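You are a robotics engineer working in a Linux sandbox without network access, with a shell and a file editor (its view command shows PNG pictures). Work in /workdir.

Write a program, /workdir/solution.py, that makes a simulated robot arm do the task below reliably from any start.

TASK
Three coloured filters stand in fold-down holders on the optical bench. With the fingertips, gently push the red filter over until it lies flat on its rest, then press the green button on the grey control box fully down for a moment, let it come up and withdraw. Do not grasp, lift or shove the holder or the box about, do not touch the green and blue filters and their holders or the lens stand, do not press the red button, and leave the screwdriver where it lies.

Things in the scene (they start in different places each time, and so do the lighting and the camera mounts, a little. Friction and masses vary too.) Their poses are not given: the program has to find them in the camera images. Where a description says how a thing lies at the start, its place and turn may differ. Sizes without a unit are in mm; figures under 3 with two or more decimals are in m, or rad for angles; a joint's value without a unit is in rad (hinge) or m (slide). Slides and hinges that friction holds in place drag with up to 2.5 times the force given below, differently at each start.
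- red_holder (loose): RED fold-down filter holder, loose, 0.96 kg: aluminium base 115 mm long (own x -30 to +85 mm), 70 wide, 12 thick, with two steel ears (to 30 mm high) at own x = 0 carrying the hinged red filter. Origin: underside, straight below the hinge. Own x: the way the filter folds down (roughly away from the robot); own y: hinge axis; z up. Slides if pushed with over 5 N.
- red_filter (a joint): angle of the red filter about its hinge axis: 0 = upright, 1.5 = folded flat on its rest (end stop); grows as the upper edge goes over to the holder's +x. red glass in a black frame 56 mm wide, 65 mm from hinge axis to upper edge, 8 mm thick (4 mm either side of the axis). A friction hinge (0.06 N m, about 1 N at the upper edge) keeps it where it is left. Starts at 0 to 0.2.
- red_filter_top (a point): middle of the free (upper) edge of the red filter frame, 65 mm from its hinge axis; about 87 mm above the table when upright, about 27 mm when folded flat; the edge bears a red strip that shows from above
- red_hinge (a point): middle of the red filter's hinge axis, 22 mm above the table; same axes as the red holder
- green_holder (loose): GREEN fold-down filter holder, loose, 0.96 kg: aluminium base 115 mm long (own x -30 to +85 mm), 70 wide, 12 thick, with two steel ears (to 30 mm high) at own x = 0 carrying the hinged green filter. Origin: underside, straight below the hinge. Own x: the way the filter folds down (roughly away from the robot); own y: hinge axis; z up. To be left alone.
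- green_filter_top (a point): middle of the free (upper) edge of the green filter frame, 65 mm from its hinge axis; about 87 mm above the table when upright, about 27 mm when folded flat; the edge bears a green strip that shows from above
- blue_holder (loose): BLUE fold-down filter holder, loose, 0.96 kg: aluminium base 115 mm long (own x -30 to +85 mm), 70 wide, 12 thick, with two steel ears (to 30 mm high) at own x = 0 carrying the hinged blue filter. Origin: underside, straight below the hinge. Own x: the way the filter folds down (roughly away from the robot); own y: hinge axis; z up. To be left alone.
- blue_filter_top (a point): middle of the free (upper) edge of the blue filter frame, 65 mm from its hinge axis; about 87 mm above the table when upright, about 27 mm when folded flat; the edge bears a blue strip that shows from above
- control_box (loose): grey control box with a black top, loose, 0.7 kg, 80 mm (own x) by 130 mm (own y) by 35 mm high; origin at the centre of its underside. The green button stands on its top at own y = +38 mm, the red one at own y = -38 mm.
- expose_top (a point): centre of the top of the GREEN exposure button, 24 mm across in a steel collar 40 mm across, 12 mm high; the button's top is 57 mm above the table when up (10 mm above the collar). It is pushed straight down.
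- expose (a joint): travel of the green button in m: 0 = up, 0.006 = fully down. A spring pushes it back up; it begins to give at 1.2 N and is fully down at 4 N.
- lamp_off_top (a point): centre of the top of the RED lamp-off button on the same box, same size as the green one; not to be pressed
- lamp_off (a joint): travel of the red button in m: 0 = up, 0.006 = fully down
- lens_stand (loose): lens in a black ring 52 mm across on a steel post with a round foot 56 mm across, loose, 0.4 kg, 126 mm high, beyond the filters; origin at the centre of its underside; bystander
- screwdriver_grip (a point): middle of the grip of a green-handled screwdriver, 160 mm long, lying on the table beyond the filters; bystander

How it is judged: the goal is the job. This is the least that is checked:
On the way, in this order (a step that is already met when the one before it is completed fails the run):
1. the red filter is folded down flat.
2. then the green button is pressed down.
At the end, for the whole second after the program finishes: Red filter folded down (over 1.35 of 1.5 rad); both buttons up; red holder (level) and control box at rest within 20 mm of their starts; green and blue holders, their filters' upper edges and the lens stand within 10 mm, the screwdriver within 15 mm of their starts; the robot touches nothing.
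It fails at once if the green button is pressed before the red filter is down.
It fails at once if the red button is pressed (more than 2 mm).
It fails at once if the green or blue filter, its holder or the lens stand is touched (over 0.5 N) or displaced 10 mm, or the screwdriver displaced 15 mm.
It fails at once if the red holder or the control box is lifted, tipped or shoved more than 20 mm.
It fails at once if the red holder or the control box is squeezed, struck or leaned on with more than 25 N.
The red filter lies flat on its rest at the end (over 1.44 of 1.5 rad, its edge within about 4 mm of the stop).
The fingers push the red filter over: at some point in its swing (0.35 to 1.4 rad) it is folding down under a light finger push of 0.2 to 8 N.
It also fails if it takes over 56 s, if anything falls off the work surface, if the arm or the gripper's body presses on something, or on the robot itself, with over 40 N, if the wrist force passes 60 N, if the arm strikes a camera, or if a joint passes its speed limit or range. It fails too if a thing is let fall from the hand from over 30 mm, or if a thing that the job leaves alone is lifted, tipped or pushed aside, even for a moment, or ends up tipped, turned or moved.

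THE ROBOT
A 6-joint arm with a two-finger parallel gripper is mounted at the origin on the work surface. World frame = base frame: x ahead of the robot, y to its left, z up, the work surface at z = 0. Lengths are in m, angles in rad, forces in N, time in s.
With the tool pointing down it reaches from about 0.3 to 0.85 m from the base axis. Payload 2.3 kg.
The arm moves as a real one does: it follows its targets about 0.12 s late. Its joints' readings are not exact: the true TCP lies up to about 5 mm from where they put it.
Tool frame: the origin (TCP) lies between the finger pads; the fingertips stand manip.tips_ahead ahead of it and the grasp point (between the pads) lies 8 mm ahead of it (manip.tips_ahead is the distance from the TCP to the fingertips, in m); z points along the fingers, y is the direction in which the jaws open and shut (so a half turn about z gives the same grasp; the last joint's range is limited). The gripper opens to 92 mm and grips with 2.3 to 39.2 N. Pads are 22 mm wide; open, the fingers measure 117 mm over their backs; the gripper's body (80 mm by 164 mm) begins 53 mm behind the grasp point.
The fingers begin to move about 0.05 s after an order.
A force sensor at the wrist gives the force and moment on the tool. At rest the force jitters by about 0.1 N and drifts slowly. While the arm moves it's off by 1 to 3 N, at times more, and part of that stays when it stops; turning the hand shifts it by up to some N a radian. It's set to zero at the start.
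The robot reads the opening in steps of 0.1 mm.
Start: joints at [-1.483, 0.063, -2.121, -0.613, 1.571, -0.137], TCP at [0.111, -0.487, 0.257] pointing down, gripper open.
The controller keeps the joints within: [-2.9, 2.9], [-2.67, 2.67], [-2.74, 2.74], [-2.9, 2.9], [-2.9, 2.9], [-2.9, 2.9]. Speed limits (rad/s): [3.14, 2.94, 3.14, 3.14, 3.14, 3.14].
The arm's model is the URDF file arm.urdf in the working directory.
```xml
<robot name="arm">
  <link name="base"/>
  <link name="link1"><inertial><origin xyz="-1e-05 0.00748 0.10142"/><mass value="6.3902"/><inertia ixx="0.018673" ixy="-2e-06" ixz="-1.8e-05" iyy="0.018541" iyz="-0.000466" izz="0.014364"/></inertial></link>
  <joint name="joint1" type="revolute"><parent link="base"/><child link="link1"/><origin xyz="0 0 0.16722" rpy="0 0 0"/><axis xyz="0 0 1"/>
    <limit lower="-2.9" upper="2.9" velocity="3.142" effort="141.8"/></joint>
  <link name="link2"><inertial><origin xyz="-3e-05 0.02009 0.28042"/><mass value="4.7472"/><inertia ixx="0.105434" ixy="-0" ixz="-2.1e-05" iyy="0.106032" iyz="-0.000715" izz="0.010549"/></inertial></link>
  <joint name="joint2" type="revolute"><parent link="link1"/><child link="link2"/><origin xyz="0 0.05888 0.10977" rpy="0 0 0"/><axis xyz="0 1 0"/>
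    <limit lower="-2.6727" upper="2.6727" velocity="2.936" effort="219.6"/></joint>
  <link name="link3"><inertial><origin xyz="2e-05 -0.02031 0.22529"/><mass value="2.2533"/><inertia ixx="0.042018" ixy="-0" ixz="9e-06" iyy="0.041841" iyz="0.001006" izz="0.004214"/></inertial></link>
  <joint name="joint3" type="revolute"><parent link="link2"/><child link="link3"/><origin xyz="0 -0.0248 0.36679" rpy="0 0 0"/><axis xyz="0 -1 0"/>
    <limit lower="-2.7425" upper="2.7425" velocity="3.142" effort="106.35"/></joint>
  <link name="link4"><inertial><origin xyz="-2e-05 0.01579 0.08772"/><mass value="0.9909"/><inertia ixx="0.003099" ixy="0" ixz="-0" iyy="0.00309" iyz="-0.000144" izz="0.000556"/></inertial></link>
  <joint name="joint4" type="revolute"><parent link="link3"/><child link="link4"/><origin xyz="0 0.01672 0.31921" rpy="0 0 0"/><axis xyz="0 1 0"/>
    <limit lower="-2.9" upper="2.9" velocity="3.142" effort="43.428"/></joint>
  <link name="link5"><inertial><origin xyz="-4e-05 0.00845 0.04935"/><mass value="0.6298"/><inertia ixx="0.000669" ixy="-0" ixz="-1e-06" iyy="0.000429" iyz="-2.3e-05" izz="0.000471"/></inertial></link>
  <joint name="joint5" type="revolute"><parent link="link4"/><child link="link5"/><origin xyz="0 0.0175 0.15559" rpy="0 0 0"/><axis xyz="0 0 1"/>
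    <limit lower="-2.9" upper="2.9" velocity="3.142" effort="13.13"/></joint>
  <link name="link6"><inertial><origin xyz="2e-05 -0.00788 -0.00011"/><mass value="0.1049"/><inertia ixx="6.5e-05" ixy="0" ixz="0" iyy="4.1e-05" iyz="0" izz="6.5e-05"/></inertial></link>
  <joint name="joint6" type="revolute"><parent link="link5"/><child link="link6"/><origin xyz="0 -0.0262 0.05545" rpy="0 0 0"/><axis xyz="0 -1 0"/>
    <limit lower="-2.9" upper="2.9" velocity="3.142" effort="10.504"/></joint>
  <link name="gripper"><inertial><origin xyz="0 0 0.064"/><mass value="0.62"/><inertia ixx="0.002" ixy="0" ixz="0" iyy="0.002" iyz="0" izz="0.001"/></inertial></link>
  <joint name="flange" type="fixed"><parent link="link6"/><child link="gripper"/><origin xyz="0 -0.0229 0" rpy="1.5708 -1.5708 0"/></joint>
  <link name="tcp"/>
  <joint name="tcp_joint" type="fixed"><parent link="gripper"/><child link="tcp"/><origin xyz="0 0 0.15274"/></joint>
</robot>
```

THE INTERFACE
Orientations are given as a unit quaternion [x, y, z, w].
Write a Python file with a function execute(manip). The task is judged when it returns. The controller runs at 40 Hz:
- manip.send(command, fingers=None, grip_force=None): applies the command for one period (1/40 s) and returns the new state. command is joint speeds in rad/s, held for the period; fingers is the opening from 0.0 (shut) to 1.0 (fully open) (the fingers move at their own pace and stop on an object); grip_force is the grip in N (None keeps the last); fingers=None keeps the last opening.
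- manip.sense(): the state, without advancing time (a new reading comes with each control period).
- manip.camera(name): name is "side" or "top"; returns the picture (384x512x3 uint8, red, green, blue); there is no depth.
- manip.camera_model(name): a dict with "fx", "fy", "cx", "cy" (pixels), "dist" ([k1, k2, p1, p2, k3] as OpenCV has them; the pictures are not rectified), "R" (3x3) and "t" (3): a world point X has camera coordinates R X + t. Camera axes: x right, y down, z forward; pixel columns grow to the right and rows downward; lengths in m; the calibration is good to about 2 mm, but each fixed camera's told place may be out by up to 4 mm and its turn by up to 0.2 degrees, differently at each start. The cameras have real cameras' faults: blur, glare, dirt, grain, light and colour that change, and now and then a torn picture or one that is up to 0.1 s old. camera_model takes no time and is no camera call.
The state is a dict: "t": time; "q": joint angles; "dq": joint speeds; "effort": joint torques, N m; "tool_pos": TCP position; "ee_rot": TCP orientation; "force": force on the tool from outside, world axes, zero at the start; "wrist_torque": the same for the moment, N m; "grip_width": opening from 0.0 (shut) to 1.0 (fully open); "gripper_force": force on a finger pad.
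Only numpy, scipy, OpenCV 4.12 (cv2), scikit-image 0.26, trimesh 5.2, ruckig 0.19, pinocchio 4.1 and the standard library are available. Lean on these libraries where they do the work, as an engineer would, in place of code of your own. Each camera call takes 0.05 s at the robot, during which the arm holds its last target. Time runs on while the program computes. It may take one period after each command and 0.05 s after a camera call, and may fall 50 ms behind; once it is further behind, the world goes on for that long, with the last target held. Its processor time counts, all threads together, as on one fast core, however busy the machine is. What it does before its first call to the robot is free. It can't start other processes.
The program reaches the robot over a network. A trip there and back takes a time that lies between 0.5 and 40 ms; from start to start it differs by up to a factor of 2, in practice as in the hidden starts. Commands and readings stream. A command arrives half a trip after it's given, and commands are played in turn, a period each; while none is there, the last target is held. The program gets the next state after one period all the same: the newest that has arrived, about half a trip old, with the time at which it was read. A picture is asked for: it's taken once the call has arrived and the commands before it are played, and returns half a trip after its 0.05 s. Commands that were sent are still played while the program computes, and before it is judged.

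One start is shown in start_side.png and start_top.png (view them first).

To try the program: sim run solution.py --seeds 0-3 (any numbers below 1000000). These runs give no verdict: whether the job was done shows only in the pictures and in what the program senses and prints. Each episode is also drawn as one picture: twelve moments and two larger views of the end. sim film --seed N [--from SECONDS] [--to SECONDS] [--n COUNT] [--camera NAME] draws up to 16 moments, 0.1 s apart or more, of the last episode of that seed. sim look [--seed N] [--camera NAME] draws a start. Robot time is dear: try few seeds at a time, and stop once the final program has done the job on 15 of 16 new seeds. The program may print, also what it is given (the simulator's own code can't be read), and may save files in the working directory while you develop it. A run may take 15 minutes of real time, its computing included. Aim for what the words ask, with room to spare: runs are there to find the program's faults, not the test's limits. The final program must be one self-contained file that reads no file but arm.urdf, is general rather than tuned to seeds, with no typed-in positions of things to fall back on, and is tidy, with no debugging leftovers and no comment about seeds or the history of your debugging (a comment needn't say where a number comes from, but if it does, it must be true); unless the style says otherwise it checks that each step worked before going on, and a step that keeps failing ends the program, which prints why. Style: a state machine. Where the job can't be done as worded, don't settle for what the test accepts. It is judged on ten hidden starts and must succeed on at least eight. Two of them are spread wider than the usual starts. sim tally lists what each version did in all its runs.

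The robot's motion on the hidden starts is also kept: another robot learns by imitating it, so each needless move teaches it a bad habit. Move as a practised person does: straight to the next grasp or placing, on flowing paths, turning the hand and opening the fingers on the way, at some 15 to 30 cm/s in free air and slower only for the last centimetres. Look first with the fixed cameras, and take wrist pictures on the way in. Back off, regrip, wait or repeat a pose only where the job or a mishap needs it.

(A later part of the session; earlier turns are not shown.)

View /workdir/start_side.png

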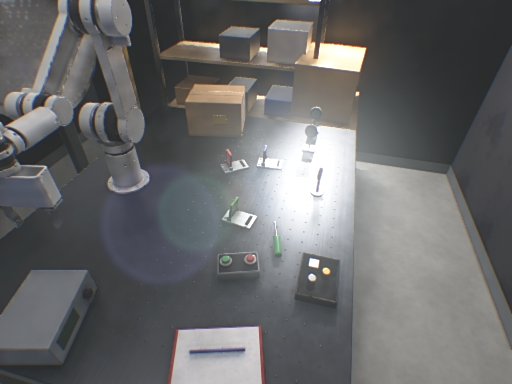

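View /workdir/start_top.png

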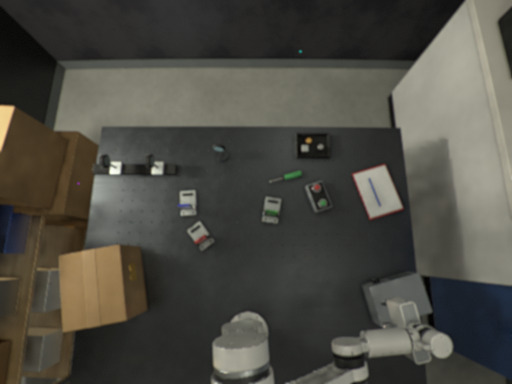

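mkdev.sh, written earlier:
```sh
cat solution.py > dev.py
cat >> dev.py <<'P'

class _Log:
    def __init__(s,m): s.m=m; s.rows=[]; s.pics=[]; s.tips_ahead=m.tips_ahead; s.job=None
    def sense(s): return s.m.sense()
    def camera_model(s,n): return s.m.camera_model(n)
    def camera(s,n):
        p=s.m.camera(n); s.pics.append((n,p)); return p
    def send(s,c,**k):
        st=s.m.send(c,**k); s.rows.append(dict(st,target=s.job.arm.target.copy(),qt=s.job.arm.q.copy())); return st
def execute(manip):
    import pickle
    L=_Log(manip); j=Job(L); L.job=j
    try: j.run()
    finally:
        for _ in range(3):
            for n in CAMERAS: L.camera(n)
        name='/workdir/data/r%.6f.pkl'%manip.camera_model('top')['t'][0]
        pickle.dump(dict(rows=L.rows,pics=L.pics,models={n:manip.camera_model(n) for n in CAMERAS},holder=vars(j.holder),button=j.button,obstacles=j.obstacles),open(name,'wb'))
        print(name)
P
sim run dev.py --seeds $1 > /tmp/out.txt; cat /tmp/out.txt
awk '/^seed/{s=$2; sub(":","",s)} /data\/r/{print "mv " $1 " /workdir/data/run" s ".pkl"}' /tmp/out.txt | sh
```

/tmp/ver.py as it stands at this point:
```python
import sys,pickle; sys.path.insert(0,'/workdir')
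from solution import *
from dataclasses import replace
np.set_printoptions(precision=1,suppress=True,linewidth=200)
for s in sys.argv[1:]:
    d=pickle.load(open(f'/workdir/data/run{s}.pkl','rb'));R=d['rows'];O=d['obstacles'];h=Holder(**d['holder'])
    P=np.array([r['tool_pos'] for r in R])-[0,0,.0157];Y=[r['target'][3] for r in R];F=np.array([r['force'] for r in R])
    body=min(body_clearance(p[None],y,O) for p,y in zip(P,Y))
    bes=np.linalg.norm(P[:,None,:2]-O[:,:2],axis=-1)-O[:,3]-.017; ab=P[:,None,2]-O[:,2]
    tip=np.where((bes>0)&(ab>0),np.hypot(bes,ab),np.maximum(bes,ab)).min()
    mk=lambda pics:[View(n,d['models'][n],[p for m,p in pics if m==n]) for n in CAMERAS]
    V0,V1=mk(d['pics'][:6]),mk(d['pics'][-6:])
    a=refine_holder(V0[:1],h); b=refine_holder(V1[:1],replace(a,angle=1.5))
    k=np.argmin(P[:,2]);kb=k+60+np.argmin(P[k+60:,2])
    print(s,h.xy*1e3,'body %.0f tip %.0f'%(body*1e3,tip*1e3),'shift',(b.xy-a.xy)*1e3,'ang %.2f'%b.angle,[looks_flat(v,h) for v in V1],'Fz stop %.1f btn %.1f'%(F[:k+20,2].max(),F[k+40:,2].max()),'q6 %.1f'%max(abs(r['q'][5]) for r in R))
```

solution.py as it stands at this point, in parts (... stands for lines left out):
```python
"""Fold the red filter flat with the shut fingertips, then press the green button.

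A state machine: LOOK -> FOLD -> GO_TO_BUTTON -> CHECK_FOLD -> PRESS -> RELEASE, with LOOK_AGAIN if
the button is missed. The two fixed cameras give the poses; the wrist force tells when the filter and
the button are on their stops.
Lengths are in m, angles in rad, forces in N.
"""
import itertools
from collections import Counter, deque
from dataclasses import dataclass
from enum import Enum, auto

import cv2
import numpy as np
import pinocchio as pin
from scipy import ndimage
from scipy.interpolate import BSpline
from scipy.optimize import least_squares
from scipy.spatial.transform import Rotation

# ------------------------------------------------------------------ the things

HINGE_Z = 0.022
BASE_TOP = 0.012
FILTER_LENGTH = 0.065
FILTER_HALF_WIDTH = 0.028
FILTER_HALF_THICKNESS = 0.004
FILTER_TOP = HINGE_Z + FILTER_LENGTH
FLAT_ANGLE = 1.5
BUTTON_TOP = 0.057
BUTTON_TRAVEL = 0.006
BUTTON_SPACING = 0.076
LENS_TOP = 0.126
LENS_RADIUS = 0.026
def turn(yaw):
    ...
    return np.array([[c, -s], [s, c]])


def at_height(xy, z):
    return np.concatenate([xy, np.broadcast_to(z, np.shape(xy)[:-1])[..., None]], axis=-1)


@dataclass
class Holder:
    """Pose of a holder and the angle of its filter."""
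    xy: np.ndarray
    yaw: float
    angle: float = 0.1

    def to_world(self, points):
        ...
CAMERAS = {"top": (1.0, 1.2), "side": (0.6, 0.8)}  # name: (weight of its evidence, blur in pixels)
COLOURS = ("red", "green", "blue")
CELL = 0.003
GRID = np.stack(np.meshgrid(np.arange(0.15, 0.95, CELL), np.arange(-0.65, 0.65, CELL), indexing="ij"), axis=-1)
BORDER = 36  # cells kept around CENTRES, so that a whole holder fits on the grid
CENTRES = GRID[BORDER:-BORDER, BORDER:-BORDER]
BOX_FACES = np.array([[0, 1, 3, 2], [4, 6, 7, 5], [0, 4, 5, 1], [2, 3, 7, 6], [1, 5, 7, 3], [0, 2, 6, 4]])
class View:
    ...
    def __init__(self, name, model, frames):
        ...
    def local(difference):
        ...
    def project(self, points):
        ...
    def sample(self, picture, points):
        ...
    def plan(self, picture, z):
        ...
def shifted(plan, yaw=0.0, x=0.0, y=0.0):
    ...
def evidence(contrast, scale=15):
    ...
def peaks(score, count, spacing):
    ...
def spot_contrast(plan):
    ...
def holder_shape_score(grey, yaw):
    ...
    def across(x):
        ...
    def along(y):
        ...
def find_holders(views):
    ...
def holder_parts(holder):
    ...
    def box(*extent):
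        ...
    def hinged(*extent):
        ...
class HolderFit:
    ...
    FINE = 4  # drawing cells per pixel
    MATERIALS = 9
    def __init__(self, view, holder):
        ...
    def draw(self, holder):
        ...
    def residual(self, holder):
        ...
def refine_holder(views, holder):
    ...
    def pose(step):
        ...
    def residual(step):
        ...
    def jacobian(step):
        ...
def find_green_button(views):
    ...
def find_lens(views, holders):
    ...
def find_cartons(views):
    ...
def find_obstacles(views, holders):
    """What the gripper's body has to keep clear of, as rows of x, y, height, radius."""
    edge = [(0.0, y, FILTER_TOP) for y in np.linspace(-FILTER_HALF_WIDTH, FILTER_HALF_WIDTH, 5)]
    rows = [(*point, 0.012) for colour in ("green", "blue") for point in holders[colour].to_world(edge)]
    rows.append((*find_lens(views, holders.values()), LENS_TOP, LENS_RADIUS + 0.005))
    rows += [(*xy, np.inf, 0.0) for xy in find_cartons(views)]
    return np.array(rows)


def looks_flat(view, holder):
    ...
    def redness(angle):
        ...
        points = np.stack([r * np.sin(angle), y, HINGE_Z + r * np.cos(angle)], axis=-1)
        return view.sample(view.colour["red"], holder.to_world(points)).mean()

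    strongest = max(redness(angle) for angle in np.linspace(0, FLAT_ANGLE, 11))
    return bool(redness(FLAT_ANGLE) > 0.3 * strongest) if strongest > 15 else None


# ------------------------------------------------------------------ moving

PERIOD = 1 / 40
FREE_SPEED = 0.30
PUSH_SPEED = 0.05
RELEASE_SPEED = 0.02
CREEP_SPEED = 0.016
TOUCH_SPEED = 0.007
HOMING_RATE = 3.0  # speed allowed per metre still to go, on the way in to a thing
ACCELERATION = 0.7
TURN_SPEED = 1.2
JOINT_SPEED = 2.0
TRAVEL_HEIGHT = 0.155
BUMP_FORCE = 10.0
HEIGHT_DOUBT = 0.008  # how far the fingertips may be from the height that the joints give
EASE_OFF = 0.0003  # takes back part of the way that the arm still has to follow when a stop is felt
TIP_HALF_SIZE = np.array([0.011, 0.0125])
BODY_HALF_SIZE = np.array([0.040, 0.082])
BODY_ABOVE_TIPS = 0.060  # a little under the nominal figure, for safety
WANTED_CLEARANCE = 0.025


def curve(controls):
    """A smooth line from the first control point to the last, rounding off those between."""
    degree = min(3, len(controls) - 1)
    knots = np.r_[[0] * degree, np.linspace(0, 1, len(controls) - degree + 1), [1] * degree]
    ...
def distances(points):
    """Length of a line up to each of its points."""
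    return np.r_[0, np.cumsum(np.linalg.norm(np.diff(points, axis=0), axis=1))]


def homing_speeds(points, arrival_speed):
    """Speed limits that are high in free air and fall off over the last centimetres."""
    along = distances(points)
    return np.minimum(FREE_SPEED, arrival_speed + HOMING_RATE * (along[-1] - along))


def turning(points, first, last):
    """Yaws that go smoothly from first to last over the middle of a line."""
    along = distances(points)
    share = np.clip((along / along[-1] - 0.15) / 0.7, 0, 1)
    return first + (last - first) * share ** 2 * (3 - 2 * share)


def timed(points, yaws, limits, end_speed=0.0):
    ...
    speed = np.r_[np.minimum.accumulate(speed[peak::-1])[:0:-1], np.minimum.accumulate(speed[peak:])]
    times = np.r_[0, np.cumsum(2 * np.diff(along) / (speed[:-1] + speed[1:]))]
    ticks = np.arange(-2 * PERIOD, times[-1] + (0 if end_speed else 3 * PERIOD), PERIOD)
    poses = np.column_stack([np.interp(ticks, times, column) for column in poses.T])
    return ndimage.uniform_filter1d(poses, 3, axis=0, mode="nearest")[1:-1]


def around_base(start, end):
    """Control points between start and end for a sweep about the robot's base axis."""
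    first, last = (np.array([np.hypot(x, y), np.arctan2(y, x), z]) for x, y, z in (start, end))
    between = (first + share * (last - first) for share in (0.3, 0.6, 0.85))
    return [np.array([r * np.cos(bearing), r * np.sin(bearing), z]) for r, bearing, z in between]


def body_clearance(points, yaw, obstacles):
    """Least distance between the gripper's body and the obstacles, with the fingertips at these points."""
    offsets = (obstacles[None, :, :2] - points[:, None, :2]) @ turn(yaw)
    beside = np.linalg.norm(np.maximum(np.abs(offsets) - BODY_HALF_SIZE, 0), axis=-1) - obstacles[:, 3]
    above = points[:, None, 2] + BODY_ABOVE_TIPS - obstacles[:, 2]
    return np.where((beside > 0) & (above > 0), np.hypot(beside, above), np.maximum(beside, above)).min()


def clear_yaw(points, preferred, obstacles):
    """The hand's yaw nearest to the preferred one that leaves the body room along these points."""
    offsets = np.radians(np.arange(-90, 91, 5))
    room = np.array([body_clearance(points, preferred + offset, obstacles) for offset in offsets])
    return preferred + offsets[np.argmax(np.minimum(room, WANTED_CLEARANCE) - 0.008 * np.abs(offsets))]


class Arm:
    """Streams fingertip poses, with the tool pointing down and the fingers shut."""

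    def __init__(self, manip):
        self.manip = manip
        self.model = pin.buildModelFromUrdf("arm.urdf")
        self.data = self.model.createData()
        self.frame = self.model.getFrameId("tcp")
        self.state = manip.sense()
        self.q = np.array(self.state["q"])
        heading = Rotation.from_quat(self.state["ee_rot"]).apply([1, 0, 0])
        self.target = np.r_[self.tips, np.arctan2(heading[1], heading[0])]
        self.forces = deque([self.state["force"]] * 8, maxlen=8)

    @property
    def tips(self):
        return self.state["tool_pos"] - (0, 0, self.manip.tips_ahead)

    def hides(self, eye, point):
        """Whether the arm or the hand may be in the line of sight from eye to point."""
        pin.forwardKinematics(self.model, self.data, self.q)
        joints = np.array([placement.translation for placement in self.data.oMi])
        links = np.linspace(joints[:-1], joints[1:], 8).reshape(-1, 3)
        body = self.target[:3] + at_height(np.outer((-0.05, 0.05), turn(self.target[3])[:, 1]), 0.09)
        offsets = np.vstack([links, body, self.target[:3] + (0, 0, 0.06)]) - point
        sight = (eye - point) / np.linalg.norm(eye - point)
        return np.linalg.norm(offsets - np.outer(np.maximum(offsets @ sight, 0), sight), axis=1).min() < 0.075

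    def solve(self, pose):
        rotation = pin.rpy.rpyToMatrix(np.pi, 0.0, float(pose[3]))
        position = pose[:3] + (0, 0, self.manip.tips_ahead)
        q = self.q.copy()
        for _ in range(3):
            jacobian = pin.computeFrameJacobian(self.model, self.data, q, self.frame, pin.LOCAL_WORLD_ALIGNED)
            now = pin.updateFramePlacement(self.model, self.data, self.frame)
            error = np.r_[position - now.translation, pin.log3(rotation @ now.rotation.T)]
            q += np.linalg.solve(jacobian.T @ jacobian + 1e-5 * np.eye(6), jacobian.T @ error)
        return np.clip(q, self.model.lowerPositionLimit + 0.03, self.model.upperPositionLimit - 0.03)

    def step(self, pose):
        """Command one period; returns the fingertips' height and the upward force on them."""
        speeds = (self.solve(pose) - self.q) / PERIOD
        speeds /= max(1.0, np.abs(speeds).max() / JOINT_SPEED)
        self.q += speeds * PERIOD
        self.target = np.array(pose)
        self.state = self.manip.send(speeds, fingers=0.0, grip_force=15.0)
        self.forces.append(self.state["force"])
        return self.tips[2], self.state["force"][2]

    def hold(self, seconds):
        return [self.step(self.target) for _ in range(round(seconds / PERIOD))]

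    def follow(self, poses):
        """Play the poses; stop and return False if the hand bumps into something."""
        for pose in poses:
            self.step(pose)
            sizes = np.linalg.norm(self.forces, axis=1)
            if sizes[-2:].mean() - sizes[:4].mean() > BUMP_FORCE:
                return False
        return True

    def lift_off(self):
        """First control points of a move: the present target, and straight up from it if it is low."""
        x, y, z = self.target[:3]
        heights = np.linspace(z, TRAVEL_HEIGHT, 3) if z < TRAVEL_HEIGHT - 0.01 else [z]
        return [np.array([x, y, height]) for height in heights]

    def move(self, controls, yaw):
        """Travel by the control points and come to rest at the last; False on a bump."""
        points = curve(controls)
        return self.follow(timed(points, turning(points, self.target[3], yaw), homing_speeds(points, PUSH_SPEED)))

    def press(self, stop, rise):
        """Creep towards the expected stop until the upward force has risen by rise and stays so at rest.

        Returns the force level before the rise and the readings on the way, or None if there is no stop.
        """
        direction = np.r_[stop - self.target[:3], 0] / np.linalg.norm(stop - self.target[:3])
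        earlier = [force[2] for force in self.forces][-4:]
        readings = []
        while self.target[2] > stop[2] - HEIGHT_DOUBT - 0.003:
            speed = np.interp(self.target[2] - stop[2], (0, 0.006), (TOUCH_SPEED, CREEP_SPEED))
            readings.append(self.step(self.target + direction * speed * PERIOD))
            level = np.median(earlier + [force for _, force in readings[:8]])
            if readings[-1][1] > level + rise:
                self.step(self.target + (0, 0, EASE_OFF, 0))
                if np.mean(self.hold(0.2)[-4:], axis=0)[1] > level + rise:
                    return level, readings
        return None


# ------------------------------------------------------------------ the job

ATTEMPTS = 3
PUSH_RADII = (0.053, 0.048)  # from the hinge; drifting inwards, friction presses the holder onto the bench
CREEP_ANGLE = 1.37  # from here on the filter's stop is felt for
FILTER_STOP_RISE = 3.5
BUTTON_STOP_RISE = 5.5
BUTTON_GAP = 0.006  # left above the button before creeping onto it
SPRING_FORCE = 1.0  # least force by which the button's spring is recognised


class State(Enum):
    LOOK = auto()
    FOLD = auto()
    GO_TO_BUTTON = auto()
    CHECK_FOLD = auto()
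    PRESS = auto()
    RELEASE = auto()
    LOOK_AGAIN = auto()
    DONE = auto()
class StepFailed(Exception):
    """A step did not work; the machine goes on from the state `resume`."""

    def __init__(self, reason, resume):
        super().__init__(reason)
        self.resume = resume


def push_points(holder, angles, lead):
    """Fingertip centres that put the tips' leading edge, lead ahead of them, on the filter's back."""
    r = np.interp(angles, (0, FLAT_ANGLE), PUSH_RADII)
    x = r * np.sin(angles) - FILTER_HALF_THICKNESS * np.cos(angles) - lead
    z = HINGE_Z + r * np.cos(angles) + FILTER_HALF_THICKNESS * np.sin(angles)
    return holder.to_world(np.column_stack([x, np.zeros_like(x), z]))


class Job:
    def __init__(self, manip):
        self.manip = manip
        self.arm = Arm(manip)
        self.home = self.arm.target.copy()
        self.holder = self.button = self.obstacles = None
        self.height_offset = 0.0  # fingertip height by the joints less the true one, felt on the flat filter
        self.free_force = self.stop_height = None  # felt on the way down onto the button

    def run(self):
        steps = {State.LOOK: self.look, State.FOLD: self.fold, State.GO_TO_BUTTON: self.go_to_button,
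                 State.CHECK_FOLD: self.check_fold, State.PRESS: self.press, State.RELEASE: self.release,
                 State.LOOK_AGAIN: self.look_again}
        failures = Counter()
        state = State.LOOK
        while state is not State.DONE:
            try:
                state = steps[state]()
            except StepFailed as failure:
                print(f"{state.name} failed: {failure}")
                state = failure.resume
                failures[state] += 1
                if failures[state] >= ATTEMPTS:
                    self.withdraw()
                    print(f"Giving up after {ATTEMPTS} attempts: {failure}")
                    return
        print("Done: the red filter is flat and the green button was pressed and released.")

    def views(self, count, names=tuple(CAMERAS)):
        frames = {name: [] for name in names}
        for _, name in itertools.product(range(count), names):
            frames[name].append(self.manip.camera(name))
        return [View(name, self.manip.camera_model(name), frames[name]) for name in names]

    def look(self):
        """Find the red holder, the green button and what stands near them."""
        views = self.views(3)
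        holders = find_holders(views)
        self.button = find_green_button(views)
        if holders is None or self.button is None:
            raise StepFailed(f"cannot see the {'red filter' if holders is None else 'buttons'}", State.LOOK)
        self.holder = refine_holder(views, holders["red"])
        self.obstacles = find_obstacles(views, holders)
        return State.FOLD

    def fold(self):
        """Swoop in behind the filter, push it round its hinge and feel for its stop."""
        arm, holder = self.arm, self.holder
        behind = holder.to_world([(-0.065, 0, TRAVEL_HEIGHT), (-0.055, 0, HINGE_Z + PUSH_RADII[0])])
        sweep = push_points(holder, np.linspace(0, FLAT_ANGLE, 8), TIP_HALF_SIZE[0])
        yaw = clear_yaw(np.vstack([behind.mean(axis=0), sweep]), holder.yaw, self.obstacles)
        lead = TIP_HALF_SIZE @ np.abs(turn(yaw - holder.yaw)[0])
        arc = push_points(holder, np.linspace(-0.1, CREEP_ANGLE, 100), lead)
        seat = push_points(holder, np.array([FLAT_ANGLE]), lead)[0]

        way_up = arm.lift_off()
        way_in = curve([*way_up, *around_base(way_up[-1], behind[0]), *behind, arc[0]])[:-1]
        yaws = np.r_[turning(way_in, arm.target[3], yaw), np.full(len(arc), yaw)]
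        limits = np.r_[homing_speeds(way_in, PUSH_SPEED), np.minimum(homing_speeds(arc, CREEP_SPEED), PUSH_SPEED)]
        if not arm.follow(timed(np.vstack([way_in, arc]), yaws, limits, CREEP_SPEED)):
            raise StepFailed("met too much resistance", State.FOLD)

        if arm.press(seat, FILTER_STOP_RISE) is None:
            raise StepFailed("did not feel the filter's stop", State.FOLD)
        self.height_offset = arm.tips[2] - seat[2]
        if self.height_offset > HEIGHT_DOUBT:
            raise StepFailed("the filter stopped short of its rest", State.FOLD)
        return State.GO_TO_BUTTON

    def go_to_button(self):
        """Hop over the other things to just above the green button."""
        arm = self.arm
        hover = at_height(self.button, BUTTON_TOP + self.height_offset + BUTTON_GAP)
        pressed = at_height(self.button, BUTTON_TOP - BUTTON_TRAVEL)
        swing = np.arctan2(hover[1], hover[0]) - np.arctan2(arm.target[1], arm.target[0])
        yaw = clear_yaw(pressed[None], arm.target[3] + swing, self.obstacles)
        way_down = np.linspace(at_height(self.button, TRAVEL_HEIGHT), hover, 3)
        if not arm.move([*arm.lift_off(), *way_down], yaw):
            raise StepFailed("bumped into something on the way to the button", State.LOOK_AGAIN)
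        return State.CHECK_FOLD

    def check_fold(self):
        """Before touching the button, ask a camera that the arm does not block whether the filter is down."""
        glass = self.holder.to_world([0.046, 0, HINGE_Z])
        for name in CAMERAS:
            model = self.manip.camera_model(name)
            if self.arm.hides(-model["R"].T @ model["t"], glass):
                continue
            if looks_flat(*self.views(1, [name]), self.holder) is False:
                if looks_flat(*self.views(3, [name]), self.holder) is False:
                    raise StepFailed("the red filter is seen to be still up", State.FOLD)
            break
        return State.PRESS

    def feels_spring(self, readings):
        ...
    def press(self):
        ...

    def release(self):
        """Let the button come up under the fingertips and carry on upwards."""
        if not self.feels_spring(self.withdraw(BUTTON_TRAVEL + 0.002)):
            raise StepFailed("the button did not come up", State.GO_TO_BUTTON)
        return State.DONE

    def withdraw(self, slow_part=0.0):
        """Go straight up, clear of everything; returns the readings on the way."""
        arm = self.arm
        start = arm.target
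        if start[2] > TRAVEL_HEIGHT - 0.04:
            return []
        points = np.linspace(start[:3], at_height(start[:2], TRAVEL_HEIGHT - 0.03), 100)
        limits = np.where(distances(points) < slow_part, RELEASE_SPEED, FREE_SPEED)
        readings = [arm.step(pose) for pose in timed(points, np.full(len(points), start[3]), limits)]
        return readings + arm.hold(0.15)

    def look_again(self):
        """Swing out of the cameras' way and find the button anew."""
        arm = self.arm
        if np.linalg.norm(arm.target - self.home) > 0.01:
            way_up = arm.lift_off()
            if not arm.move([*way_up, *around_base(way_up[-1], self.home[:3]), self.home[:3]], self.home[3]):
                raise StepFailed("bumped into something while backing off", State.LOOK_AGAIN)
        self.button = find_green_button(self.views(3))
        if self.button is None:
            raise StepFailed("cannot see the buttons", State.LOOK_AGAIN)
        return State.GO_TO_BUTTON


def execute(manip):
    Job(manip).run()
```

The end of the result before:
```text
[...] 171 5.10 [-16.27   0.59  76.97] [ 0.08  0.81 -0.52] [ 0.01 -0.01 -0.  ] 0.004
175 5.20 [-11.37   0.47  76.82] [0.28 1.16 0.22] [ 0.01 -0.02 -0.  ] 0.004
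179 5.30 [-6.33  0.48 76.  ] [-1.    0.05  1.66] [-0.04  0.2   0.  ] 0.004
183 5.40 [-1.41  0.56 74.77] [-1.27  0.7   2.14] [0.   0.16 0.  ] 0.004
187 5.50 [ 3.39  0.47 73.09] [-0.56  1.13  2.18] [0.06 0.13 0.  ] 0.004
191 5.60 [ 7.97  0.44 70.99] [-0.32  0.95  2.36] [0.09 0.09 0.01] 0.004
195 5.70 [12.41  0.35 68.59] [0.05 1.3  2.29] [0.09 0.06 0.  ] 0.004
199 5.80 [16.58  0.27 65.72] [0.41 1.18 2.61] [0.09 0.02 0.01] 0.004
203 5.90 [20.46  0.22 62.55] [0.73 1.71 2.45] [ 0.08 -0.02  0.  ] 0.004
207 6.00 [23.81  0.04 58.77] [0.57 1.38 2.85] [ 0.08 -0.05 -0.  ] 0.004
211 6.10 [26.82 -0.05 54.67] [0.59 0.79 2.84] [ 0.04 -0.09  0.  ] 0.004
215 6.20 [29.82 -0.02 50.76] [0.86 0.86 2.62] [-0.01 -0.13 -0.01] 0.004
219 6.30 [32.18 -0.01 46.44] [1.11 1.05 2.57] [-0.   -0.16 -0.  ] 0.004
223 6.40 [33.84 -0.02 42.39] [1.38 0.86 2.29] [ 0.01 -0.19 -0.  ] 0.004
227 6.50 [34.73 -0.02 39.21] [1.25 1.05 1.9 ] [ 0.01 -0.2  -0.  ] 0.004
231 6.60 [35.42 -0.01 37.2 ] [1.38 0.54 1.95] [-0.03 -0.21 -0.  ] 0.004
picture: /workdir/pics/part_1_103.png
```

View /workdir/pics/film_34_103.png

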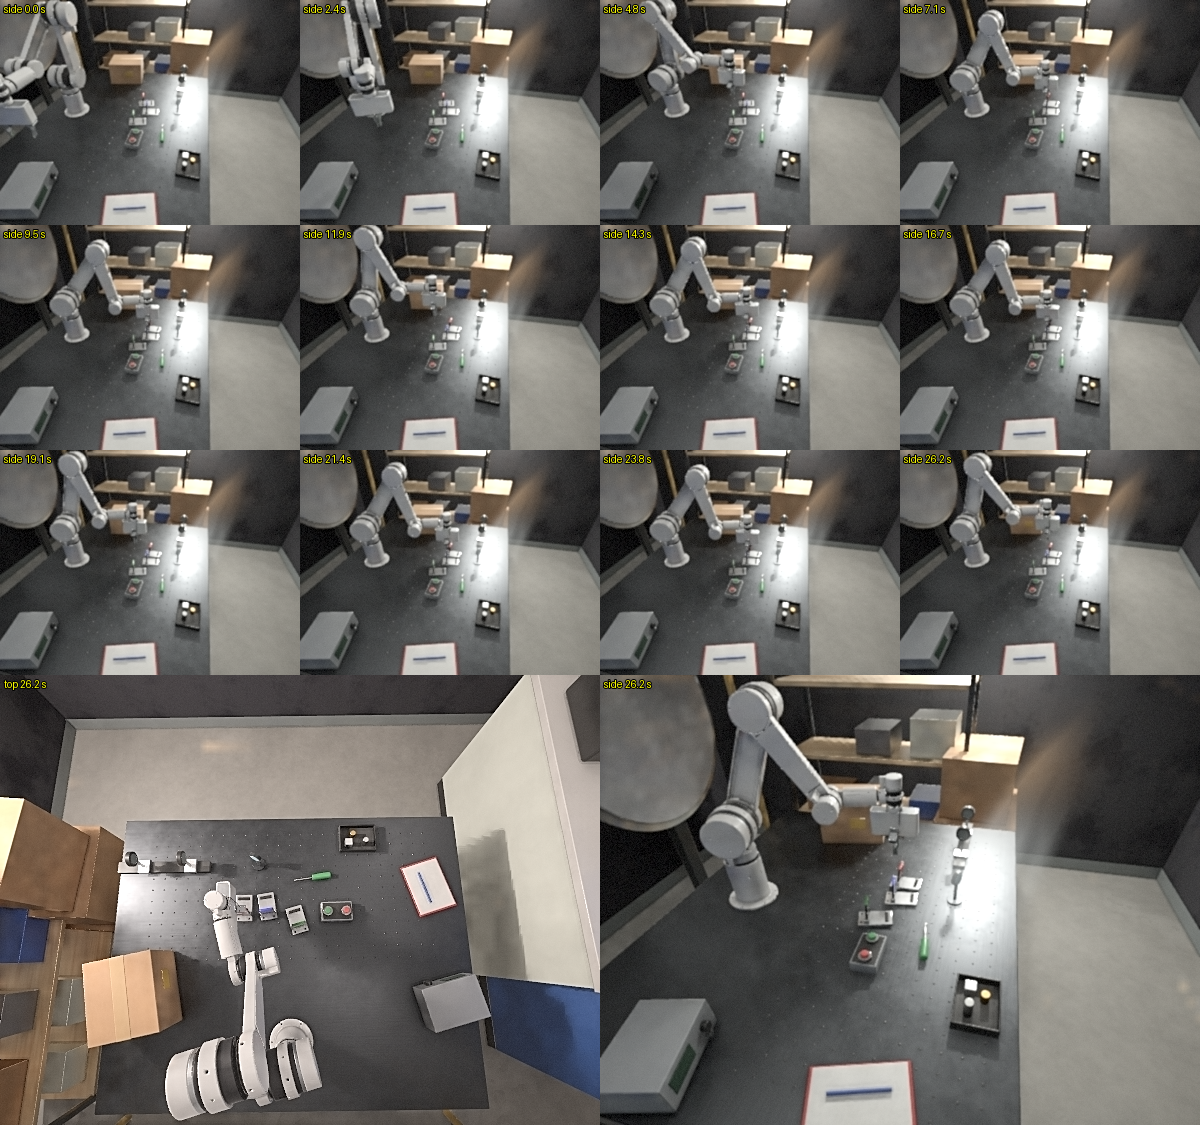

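```bash
cd /workdir; python3 - <<'E'
s=open('solution.py').read()
def rep(a,b):
    global s
    assert s.count(a)==1,a
    s=s.replace(a,b)
def between(a,b,new):
    global s
    i=s.index(a); j=s.index(b,i) if b else len(s)
    s=s[:i]+new+s[j:]
rep("LOOK -> FOLD -> GO_TO_BUTTON -> CHECK_FOLD -> PRESS -> RELEASE, with LOOK_AGAIN if\nthe button is missed. The two fixed cameras give the poses; the wrist force tells when the filter and\nthe button are on their stops.",
    "LOOK -> FOLD -> GO_TO_BUTTON -> CHECK_FOLD -> PRESS -> RELEASE; after a mishap,\nBACK_OFF leads to LOOK again. The two fixed cameras give the poses; the wrist force tells when the\nfilter and the button are on their stops.")
rep("for xy in find_cartons(views)]","for xy in find_cartons(views)[::3]]")
rep("TURN_SPEED = 1.2","TURN_SPEED = 1.8")
rep("JOINT_SPEED = 2.0","JOINT_SPEED = 2.4")
rep("# ------------------------------------------------------------------ moving\n","""# ------------------------------------------------------------------ moving
# A pose is the fingertips' x, y, z and an attitude: the hand's yaw when pointing down, and the
# x and y of a rotation vector that leans it from there.
""")
between("def turning(","def around_base",'''def smoothstep(value, low, high):
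    share = np.clip((value - low) / (high - low), 0, 1)
    return share ** 2 * (3 - 2 * share)


def tool_rotation(attitude):
    yaw, lean_x, lean_y = (float(a) for a in attitude)
    return pin.exp3(np.array([lean_x, lean_y, 0.0])) @ pin.rpy.rpyToMatrix(np.pi, 0.0, yaw)


def turning(points, first, last):
    """Poses on a line whose attitude goes smoothly from first to last over its middle."""
    along = distances(points)
    return np.hstack([points, first + np.outer(smoothstep(along / along[-1], 0.15, 0.85), last - first)])


def timed(poses, limits, end_speed=0.0):
    """Poses, one a period, along a line of poses with a speed limit at each."""
    along = distances(poses[:, :3])
    slope = np.gradient(poses, along, axis=0)
    bend = np.linalg.norm(np.gradient(slope[:, :3], along, axis=0), axis=1)
    speed = np.minimum.reduce([limits, np.sqrt(ACCELERATION / (bend + 1e-6)),
                               TURN_SPEED / (np.linalg.norm(slope[:, 3:], axis=1) + 1e-6)])
    speed[0], speed[-1] = 0.0, end_speed
    # One rise and one fall of speed, each within the acceleration limit.
    gain = 2 * ACCELERATION * along
    squared = np.minimum(gain + np.minimum.accumulate(speed ** 2 - gain),
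                         np.minimum.accumulate((speed ** 2 + gain)[::-1])[::-1] - gain)
    speed = np.sqrt(np.maximum(squared, 0))
    peak = np.argmax(speed - 0.01 * np.abs(along - along[-1] / 2))
    speed = np.r_[np.minimum.accumulate(speed[peak::-1])[:0:-1], np.minimum.accumulate(speed[peak:])]
    times = np.r_[0, np.cumsum(2 * np.diff(along) / (speed[:-1] + speed[1:]))]
    ticks = np.arange(-2 * PERIOD, times[-1] + (0 if end_speed else 3 * PERIOD), PERIOD)
    poses = np.column_stack([np.interp(ticks, times, column) for column in poses.T])
    return ndimage.uniform_filter1d(poses, 3, axis=0, mode="nearest")[1:-1]


''')
between("def body_clearance","class Arm",'''def body_clearance(poses, obstacles):
    """Least distance between the underside of the gripper's body and the obstacles in these poses."""
    underside = np.concatenate([pose[:3] + BODY_UNDERSIDE @ tool_rotation(pose[3:]).T for pose in poses])
    beside = cdist(underside[:, :2], obstacles[:, :2]) - obstacles[:, 3]
    above = underside[:, 2:] - obstacles[:, 2]
    return np.where((beside > 0) & (above > 0), np.hypot(beside, above), np.maximum(beside, above)).min()


def clear_yaw(poses_for, preferred, obstacles):
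    """The yaw nearest to the preferred one that leaves the gripper's body room in poses_for(yaw)."""
    best, best_merit = preferred, -np.inf
    for offset in sorted(np.radians(np.arange(-90, 91, 6)), key=abs):
        room = min(body_clearance(poses_for(preferred + offset), obstacles), WANTED_CLEARANCE)
        merit = room - 0.008 * abs(offset)
        if merit > best_merit:
            best, best_merit = preferred + offset, merit
        if room == WANTED_CLEARANCE:
            break
    return best


''')
rep("from scipy.spatial.transform","from scipy.spatial.distance import cdist\nfrom scipy.spatial.transform")
between("BODY_HALF_SIZE =","WANTED_CLEARANCE","""# Points on the underside of the gripper's body, in tool axes from the fingertips, with 4 mm to spare.
BODY_UNDERSIDE = np.array(list(itertools.product(np.linspace(-0.040, 0.040, 7), np.linspace(-0.082, 0.082, 13),
                                                 [-0.060])))
""")
rep("Streams fingertip poses, with the tool pointing down and the fingers shut.","Streams poses to the robot, with the fingers shut.")
rep("np.arctan2(heading[1], heading[0])]","bearing(heading), 0.0, 0.0]")
rep('''@dataclass
class Holder''','''def bearing(point):
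    return np.arctan2(point[1], point[0])


@dataclass
class Holder''')
rep("(np.array([np.hypot(x, y), np.arctan2(y, x), z]) for x, y, z in (start, end))","(np.array([np.hypot(*p[:2]), bearing(p), p[2]]) for p in (start, end))")
rep("[np.array([r * np.cos(bearing), r * np.sin(bearing), z]) for r, bearing, z in between]","[np.array([r * np.cos(angle), r * np.sin(angle), z]) for r, angle, z in between]")
rep('''        return self.state["tool_pos"] - (0, 0, self.manip.tips_ahead)
''','''        return self.state["tool_pos"] + Rotation.from_quat(self.state["ee_rot"]).apply([0, 0, self.manip.tips_ahead])

    def carried_yaw(self, point):
        """The yaw that the hand would have at point if its last joint did not turn."""
        return self.target[3] + bearing(point) - bearing(self.target)

    def easiest_yaw(self, yaw, point):
        """Of yaw and its half turns, the one that keeps the last joint's turn short and within range."""
        middle = (self.carried_yaw(point) + bearing(point)) / 2
        return yaw + np.pi * np.rint((middle - yaw) / np.pi)
''')
rep('''        rotation = pin.rpy.rpyToMatrix(np.pi, 0.0, float(pose[3]))
        position = pose[:3] + (0, 0, self.manip.tips_ahead)
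''','''        rotation = tool_rotation(pose[3:])
        position = pose[:3] - rotation[:, 2] * self.manip.tips_ahead
''')
rep('''        """Travel by the control points and come to rest at the last; False on a bump."""
        points = curve(controls)
        return self.follow(timed(points, turning(points, self.target[3], yaw), homing_speeds(points, PUSH_SPEED)))
''','''        """Travel by the control points and come to rest at the last, pointing down; False on a bump."""
        poses = turning(curve(controls), self.target[3:], np.array([yaw, 0.0, 0.0]))
        return self.follow(timed(poses, homing_speeds(poses, PUSH_SPEED)))
''')
rep("np.linalg.norm(np.diff(points, axis=0), axis=1)","np.linalg.norm(np.diff(points[:, :3], axis=0), axis=1)")
rep("distances(poses[:, :3])","distances(poses)")
rep("np.r_[stop - self.target[:3], 0] /","np.r_[stop - self.target[:3], 0, 0, 0] /")
rep("(0, 0, EASE_OFF, 0)","(0, 0, EASE_OFF, 0, 0, 0)")
between("PUSH_RADII =","CREEP_ANGLE","LEAN = 0.40  # of the fingers, over the filter, as they meet it\n")
rep("    LOOK_AGAIN = auto()","    BACK_OFF = auto()")
between("def push_points","class Job",'''def push_poses(holder, angles, yaw):
    """Poses that keep the fingertips' leading edge on the filter's back at these angles.

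    A stiff hinge can take more force than the holder needs to slide. So the fingers first lean over
    the upper edge, where the lever is longest, and all the way they slide in towards the hinge: both
    slant the push downwards and press the holder onto the bench. They come upright as the filter
    goes down, which keeps the gripper's body high.
    """
    lean = LEAN * (1 - smoothstep(angles, 0.35, CREEP_ANGLE))
    lead = TIP_HALF_SIZE @ np.abs(turn(yaw - holder.yaw)[0])
    r = 0.047 + 0.008 * np.exp(-2 * angles)
    x = r * np.sin(angles) - FILTER_HALF_THICKNESS * np.cos(angles) - lead * np.cos(lean)
    z = HINGE_Z + r * np.cos(angles) + FILTER_HALF_THICKNESS * np.sin(angles) + lead * np.sin(lean)
    points = holder.to_world(np.column_stack([x, np.zeros_like(x), z]))
    return np.column_stack([points, np.full_like(x, yaw), np.outer(lean, turn(holder.yaw)[:, 1])])


''')
rep("State.LOOK_AGAIN: self.look_again","State.BACK_OFF: self.back_off")
rep("        self.height_offset = 0.0 ","        self.folded = False\n        self.height_offset = 0.0 ")
between("    def look(self)","    def check_fold",'''    def look(self):
        """Find the green button and, unless its filter is down, the red holder and what stands near."""
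        views = self.views(3)
        self.button = find_green_button(views)
        if self.button is None:
            raise StepFailed("cannot see the buttons", State.LOOK)
        if self.folded:
            return State.GO_TO_BUTTON
        if self.holder is None or not looks_flat(views[0], self.holder):
            holders = find_holders(views)
            if holders is None:
                raise StepFailed("cannot see the red filter", State.LOOK)
            self.holder = refine_holder(views, holders["red"])
            self.obstacles = find_obstacles(views, holders)
        return State.FOLD

    def fold(self):
        """Swoop in behind the filter, push it round its hinge and feel for its stop."""
        arm, holder = self.arm, self.holder
        swing = np.linspace(-0.6, FLAT_ANGLE, 10)
        yaw = clear_yaw(lambda yaw: push_poses(holder, swing, yaw), holder.yaw, self.obstacles)
        yaw = arm.easiest_yaw(yaw, holder.xy)
        arc = push_poses(holder, np.linspace(-0.25, CREEP_ANGLE, 100), yaw)
        seat = push_poses(holder, np.array([FLAT_ANGLE]), yaw)[0, :3]

        way_up = arm.lift_off()
        behind = holder.to_world([(-0.075, 0, TRAVEL_HEIGHT), (-0.065, 0, arc[0, 2] + 0.008)])
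        way_in = curve([*way_up, *around_base(way_up[-1], behind[0]), *behind, arc[0, :3]])[:-1]
        poses = np.vstack([turning(way_in, arm.target[3:], arc[0, 3:]), arc])
        limits = np.r_[homing_speeds(way_in, PUSH_SPEED), np.minimum(homing_speeds(arc, CREEP_SPEED), PUSH_SPEED)]
        if not arm.follow(timed(poses, limits, CREEP_SPEED)):
            raise StepFailed("met too much resistance", State.BACK_OFF)

        if arm.press(seat, FILTER_STOP_RISE) is None:
            raise StepFailed("did not feel the filter's stop", State.BACK_OFF)
        self.height_offset = arm.tips[2] - seat[2]
        if self.height_offset > HEIGHT_DOUBT:
            raise StepFailed("the filter stopped short of its rest", State.BACK_OFF)
        self.folded = True
        return State.GO_TO_BUTTON

    def go_to_button(self):
        """Hop over the other things to just above the green button."""
        arm = self.arm
        hover = at_height(self.button, BUTTON_TOP + self.height_offset + BUTTON_GAP)
        yaw = clear_yaw(lambda yaw: [np.r_[self.button, BUTTON_TOP - BUTTON_TRAVEL, yaw, 0, 0]],
                        arm.carried_yaw(hover), self.obstacles)
        way_down = np.linspace(at_height(self.button, TRAVEL_HEIGHT), hover, 3)
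        if not arm.move([*arm.lift_off(), *way_down], arm.easiest_yaw(yaw, hover)):
            raise StepFailed("bumped into something on the way to the button", State.BACK_OFF)
        return State.CHECK_FOLD

''')
rep('''                    raise StepFailed("the red filter is seen to be still up", State.FOLD)''','''                    self.folded = False
                    raise StepFailed("the red filter is seen to be still up", State.BACK_OFF)''')
between("    def withdraw(","def execute",'''    def withdraw(self, slow_part=0.0):
        """Go straight up, clear of everything; returns the readings on the way."""
        arm = self.arm
        if arm.target[2] > TRAVEL_HEIGHT - 0.04:
            return []
        poses = np.linspace(arm.target, np.r_[arm.target[:2], TRAVEL_HEIGHT - 0.03, arm.target[3:]], 100)
        limits = np.where(distances(poses) < slow_part, RELEASE_SPEED, FREE_SPEED)
        return [arm.step(pose) for pose in timed(poses, limits)] + arm.hold(0.15)

    def back_off(self):
        """Swing out of the cameras' way for a new look."""
        arm, home = self.arm, self.home[:3]
        way_up = arm.lift_off()
        if not arm.move([*way_up, *around_base(way_up[-1], home), home], self.home[3]):
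            raise StepFailed("bumped into something while backing off", State.BACK_OFF)
        return State.LOOK


''')
s=s.replace("State.LOOK_AGAIN","State.BACK_OFF")
open('solution.py','w').write(s)
E
python3 - <<'E'
s=open('/tmp/ver.py').read()
s=s.replace("P=np.array([r['tool_pos'] for r in R])-[0,0,.0157];Y=[r['target'][3] for r in R]","P=np.array([r['tool_pos']+Rotation.from_quat(r['ee_rot']).apply([0,0,.0157]) for r in R]);Y=[r['target'][3:] for r in R]")
s=s.replace("min(body_clearance(p[None],y,O) for p,y in zip(P,Y))","body_clearance(np.c_[P,Y],O)").replace(";kb=k+60+np.argmin(P[k+60:,2])","")
s=s.replace("'q6 %.1f'","'yawoff %.0f'%np.degrees(Y[k][0]-h.yaw),'Fz swing %.1f'%F[np.argmax(P[:,2]<.09):np.argmax(P[:,2]<.04),2].max(),'q6 %.1f'")
open('/tmp/ver.py','w').write(s)
E
cat > /tmp/push.py <<'E'
import sys,pickle; sys.path.insert(0,'/workdir')
from solution import *
np.set_printoptions(precision=2,suppress=True,linewidth=200)
for s in sys.argv[1:]:
  d=pickle.load(open(f'/workdir/data/run{s}.pkl','rb'));R=d['rows'];h=Holder(**d['holder']);print(s,h)
  P=np.array([r['tool_pos']+Rotation.from_quat(r['ee_rot']).apply([0,0,.019]) for r in R]);L=np.c_[(P[:,:2]-h.xy)@turn(h.yaw),P[:,2]]*1e3
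  F=np.array([r['force'] for r in R]);F=np.c_[F[:,:2]@turn(h.yaw),F[:,2]];M=np.array([r['wrist_torque'] for r in R]);M=np.c_[M[:,:2]@turn(h.yaw),M[:,2]]
  k=np.argmax(L[:,2]<90); print('yaw off',np.degrees(R[k]['target'][3]-h.yaw))
  for i in range(k,k+90,3):
    f=F[i-1:i+2].mean(0)-F[k-6:k+6].mean(0); print(i,L[i],f,'ang %.0f'%np.degrees(np.arctan2(f[2],-f[0])),(M[i-1:i+2].mean(0)-M[k-6:k+6].mean(0))[1].round(2))
E
sh mkdev.sh 103; python3 /tmp/ver.py 103; python3 /tmp/push.py 103
```

```text
seed 103: ran (15.32 s, 0.72 s of it while the program computed)
  peaks (forces smoothed over 0.04 s; joint_speed as a share of its limit): {'wrist_N': 10.52, 'joint_speed': 0.38}
  printed:
    Done: the red filter is flat and the green button was pressed and released.
    offset -3.3 stop 48.0 ['top']
    /workdir/data/r-0.025360.pkl
seed 103 drawn, picture: /workdir/pics/film_35_103.png
1 run
103 [457.4 197.4] body 19 tip 40 shift [-0.  -1.9] ang 1.80 [True, True] Fz stop 9.8 btn 9.9 yawoff 84 Fz swing 4.9 q6 1.6
103 Holder(xy=array([0.46, 0.2 ]), yaw=np.float64(0.24877893848040938), angle=np.float64(0.07070667517878229))
yaw off 84.00000000000004
155 [-48.18   0.53  88.94] [ 0.1  -0.39 -0.67] ang -98 0.0
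158 [-41.55   0.7   86.88] [-0.53 -0.25 -0.05] ang -5 0.0
161 [-35.65   0.82  86.24] [-0.12 -0.04  0.69] ang 80 0.0
164 [-30.64   0.93  86.03] [-0.36 -0.37  0.6 ] ang 59 0.01
167 [-26.82   0.83  85.64] [0.5  0.05 0.6 ] ang 130 0.01
170 [-23.3    0.66  84.97] [0.26 0.25 0.37] ang 125 0.01
173 [-19.61   0.45  84.18] [-0.25  0.64  1.1 ] ang 77 0.02
176 [-15.98   0.26  83.13] [-0.19  0.7   1.03] ang 79 0.16
179 [-12.45   0.24  82.09] [-1.65  0.36  5.07] ang 72 0.66
182 [-8.61  0.24 81.22] [-1.31  0.45  4.45] ang 74 0.58
185 [-4.96  0.2  80.11] [-1.6   0.52  4.31] ang 70 0.52
188 [-1.6   0.15 78.6 ] [-1.26  1.16  4.18] ang 73 0.48
191 [ 1.63  0.11 76.9 ] [-1.3   0.71  3.73] ang 71 0.45
194 [ 5.42  0.12 75.2 ] [-1.48  1.04  2.5 ] ang 59 0.49
197 [ 9.7   0.1  73.63] [-1.38  1.02  2.75] ang 63 0.44
200 [13.21  0.1  71.71] [-1.02  0.28  2.87] ang 70 0.43
203 [16.06  0.04 69.48] [-0.66  0.31  4.32] ang 81 0.37
206 [18.55 -0.   66.99] [-0.3   0.75  4.01] ang 86 0.32
209 [20.85 -0.15 64.25] [-0.26  0.88  4.38] ang 87 0.28
212 [22.95 -0.22 61.29] [0.15 0.62 3.53] ang 92 0.25
215 [24.93 -0.35 58.15] [0.75 1.02 3.08] ang 104 0.2
218 [26.7  -0.49 54.82] [1.04 0.8  3.83] ang 105 0.14
221 [28.28 -0.59 51.33] [1.2  0.74 3.97] ang 107 0.1
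224 [29.54 -0.74 47.57] [0.63 0.41 3.6 ] ang 100 0.04
227 [30.29 -0.8  43.71] [ 1.1  -0.25  3.83] ang 106 -0.01
230 [31.   -0.92 40.55] [ 1.12 -0.22  4.45] ang 104 -0.08
233 [31.92 -0.89 38.45] [0.57 0.44 3.72] ang 99 -0.0
236 [32.56 -0.89 36.99] [0.71 0.58 2.84] ang 104 0.1
239 [32.97 -0.88 36.08] [ 0.87 -0.02  2.75] ang 108 0.09
242 [33.14 -0.8  35.36] [ 1.41 -0.64  3.29] ang 113 -0.06
```

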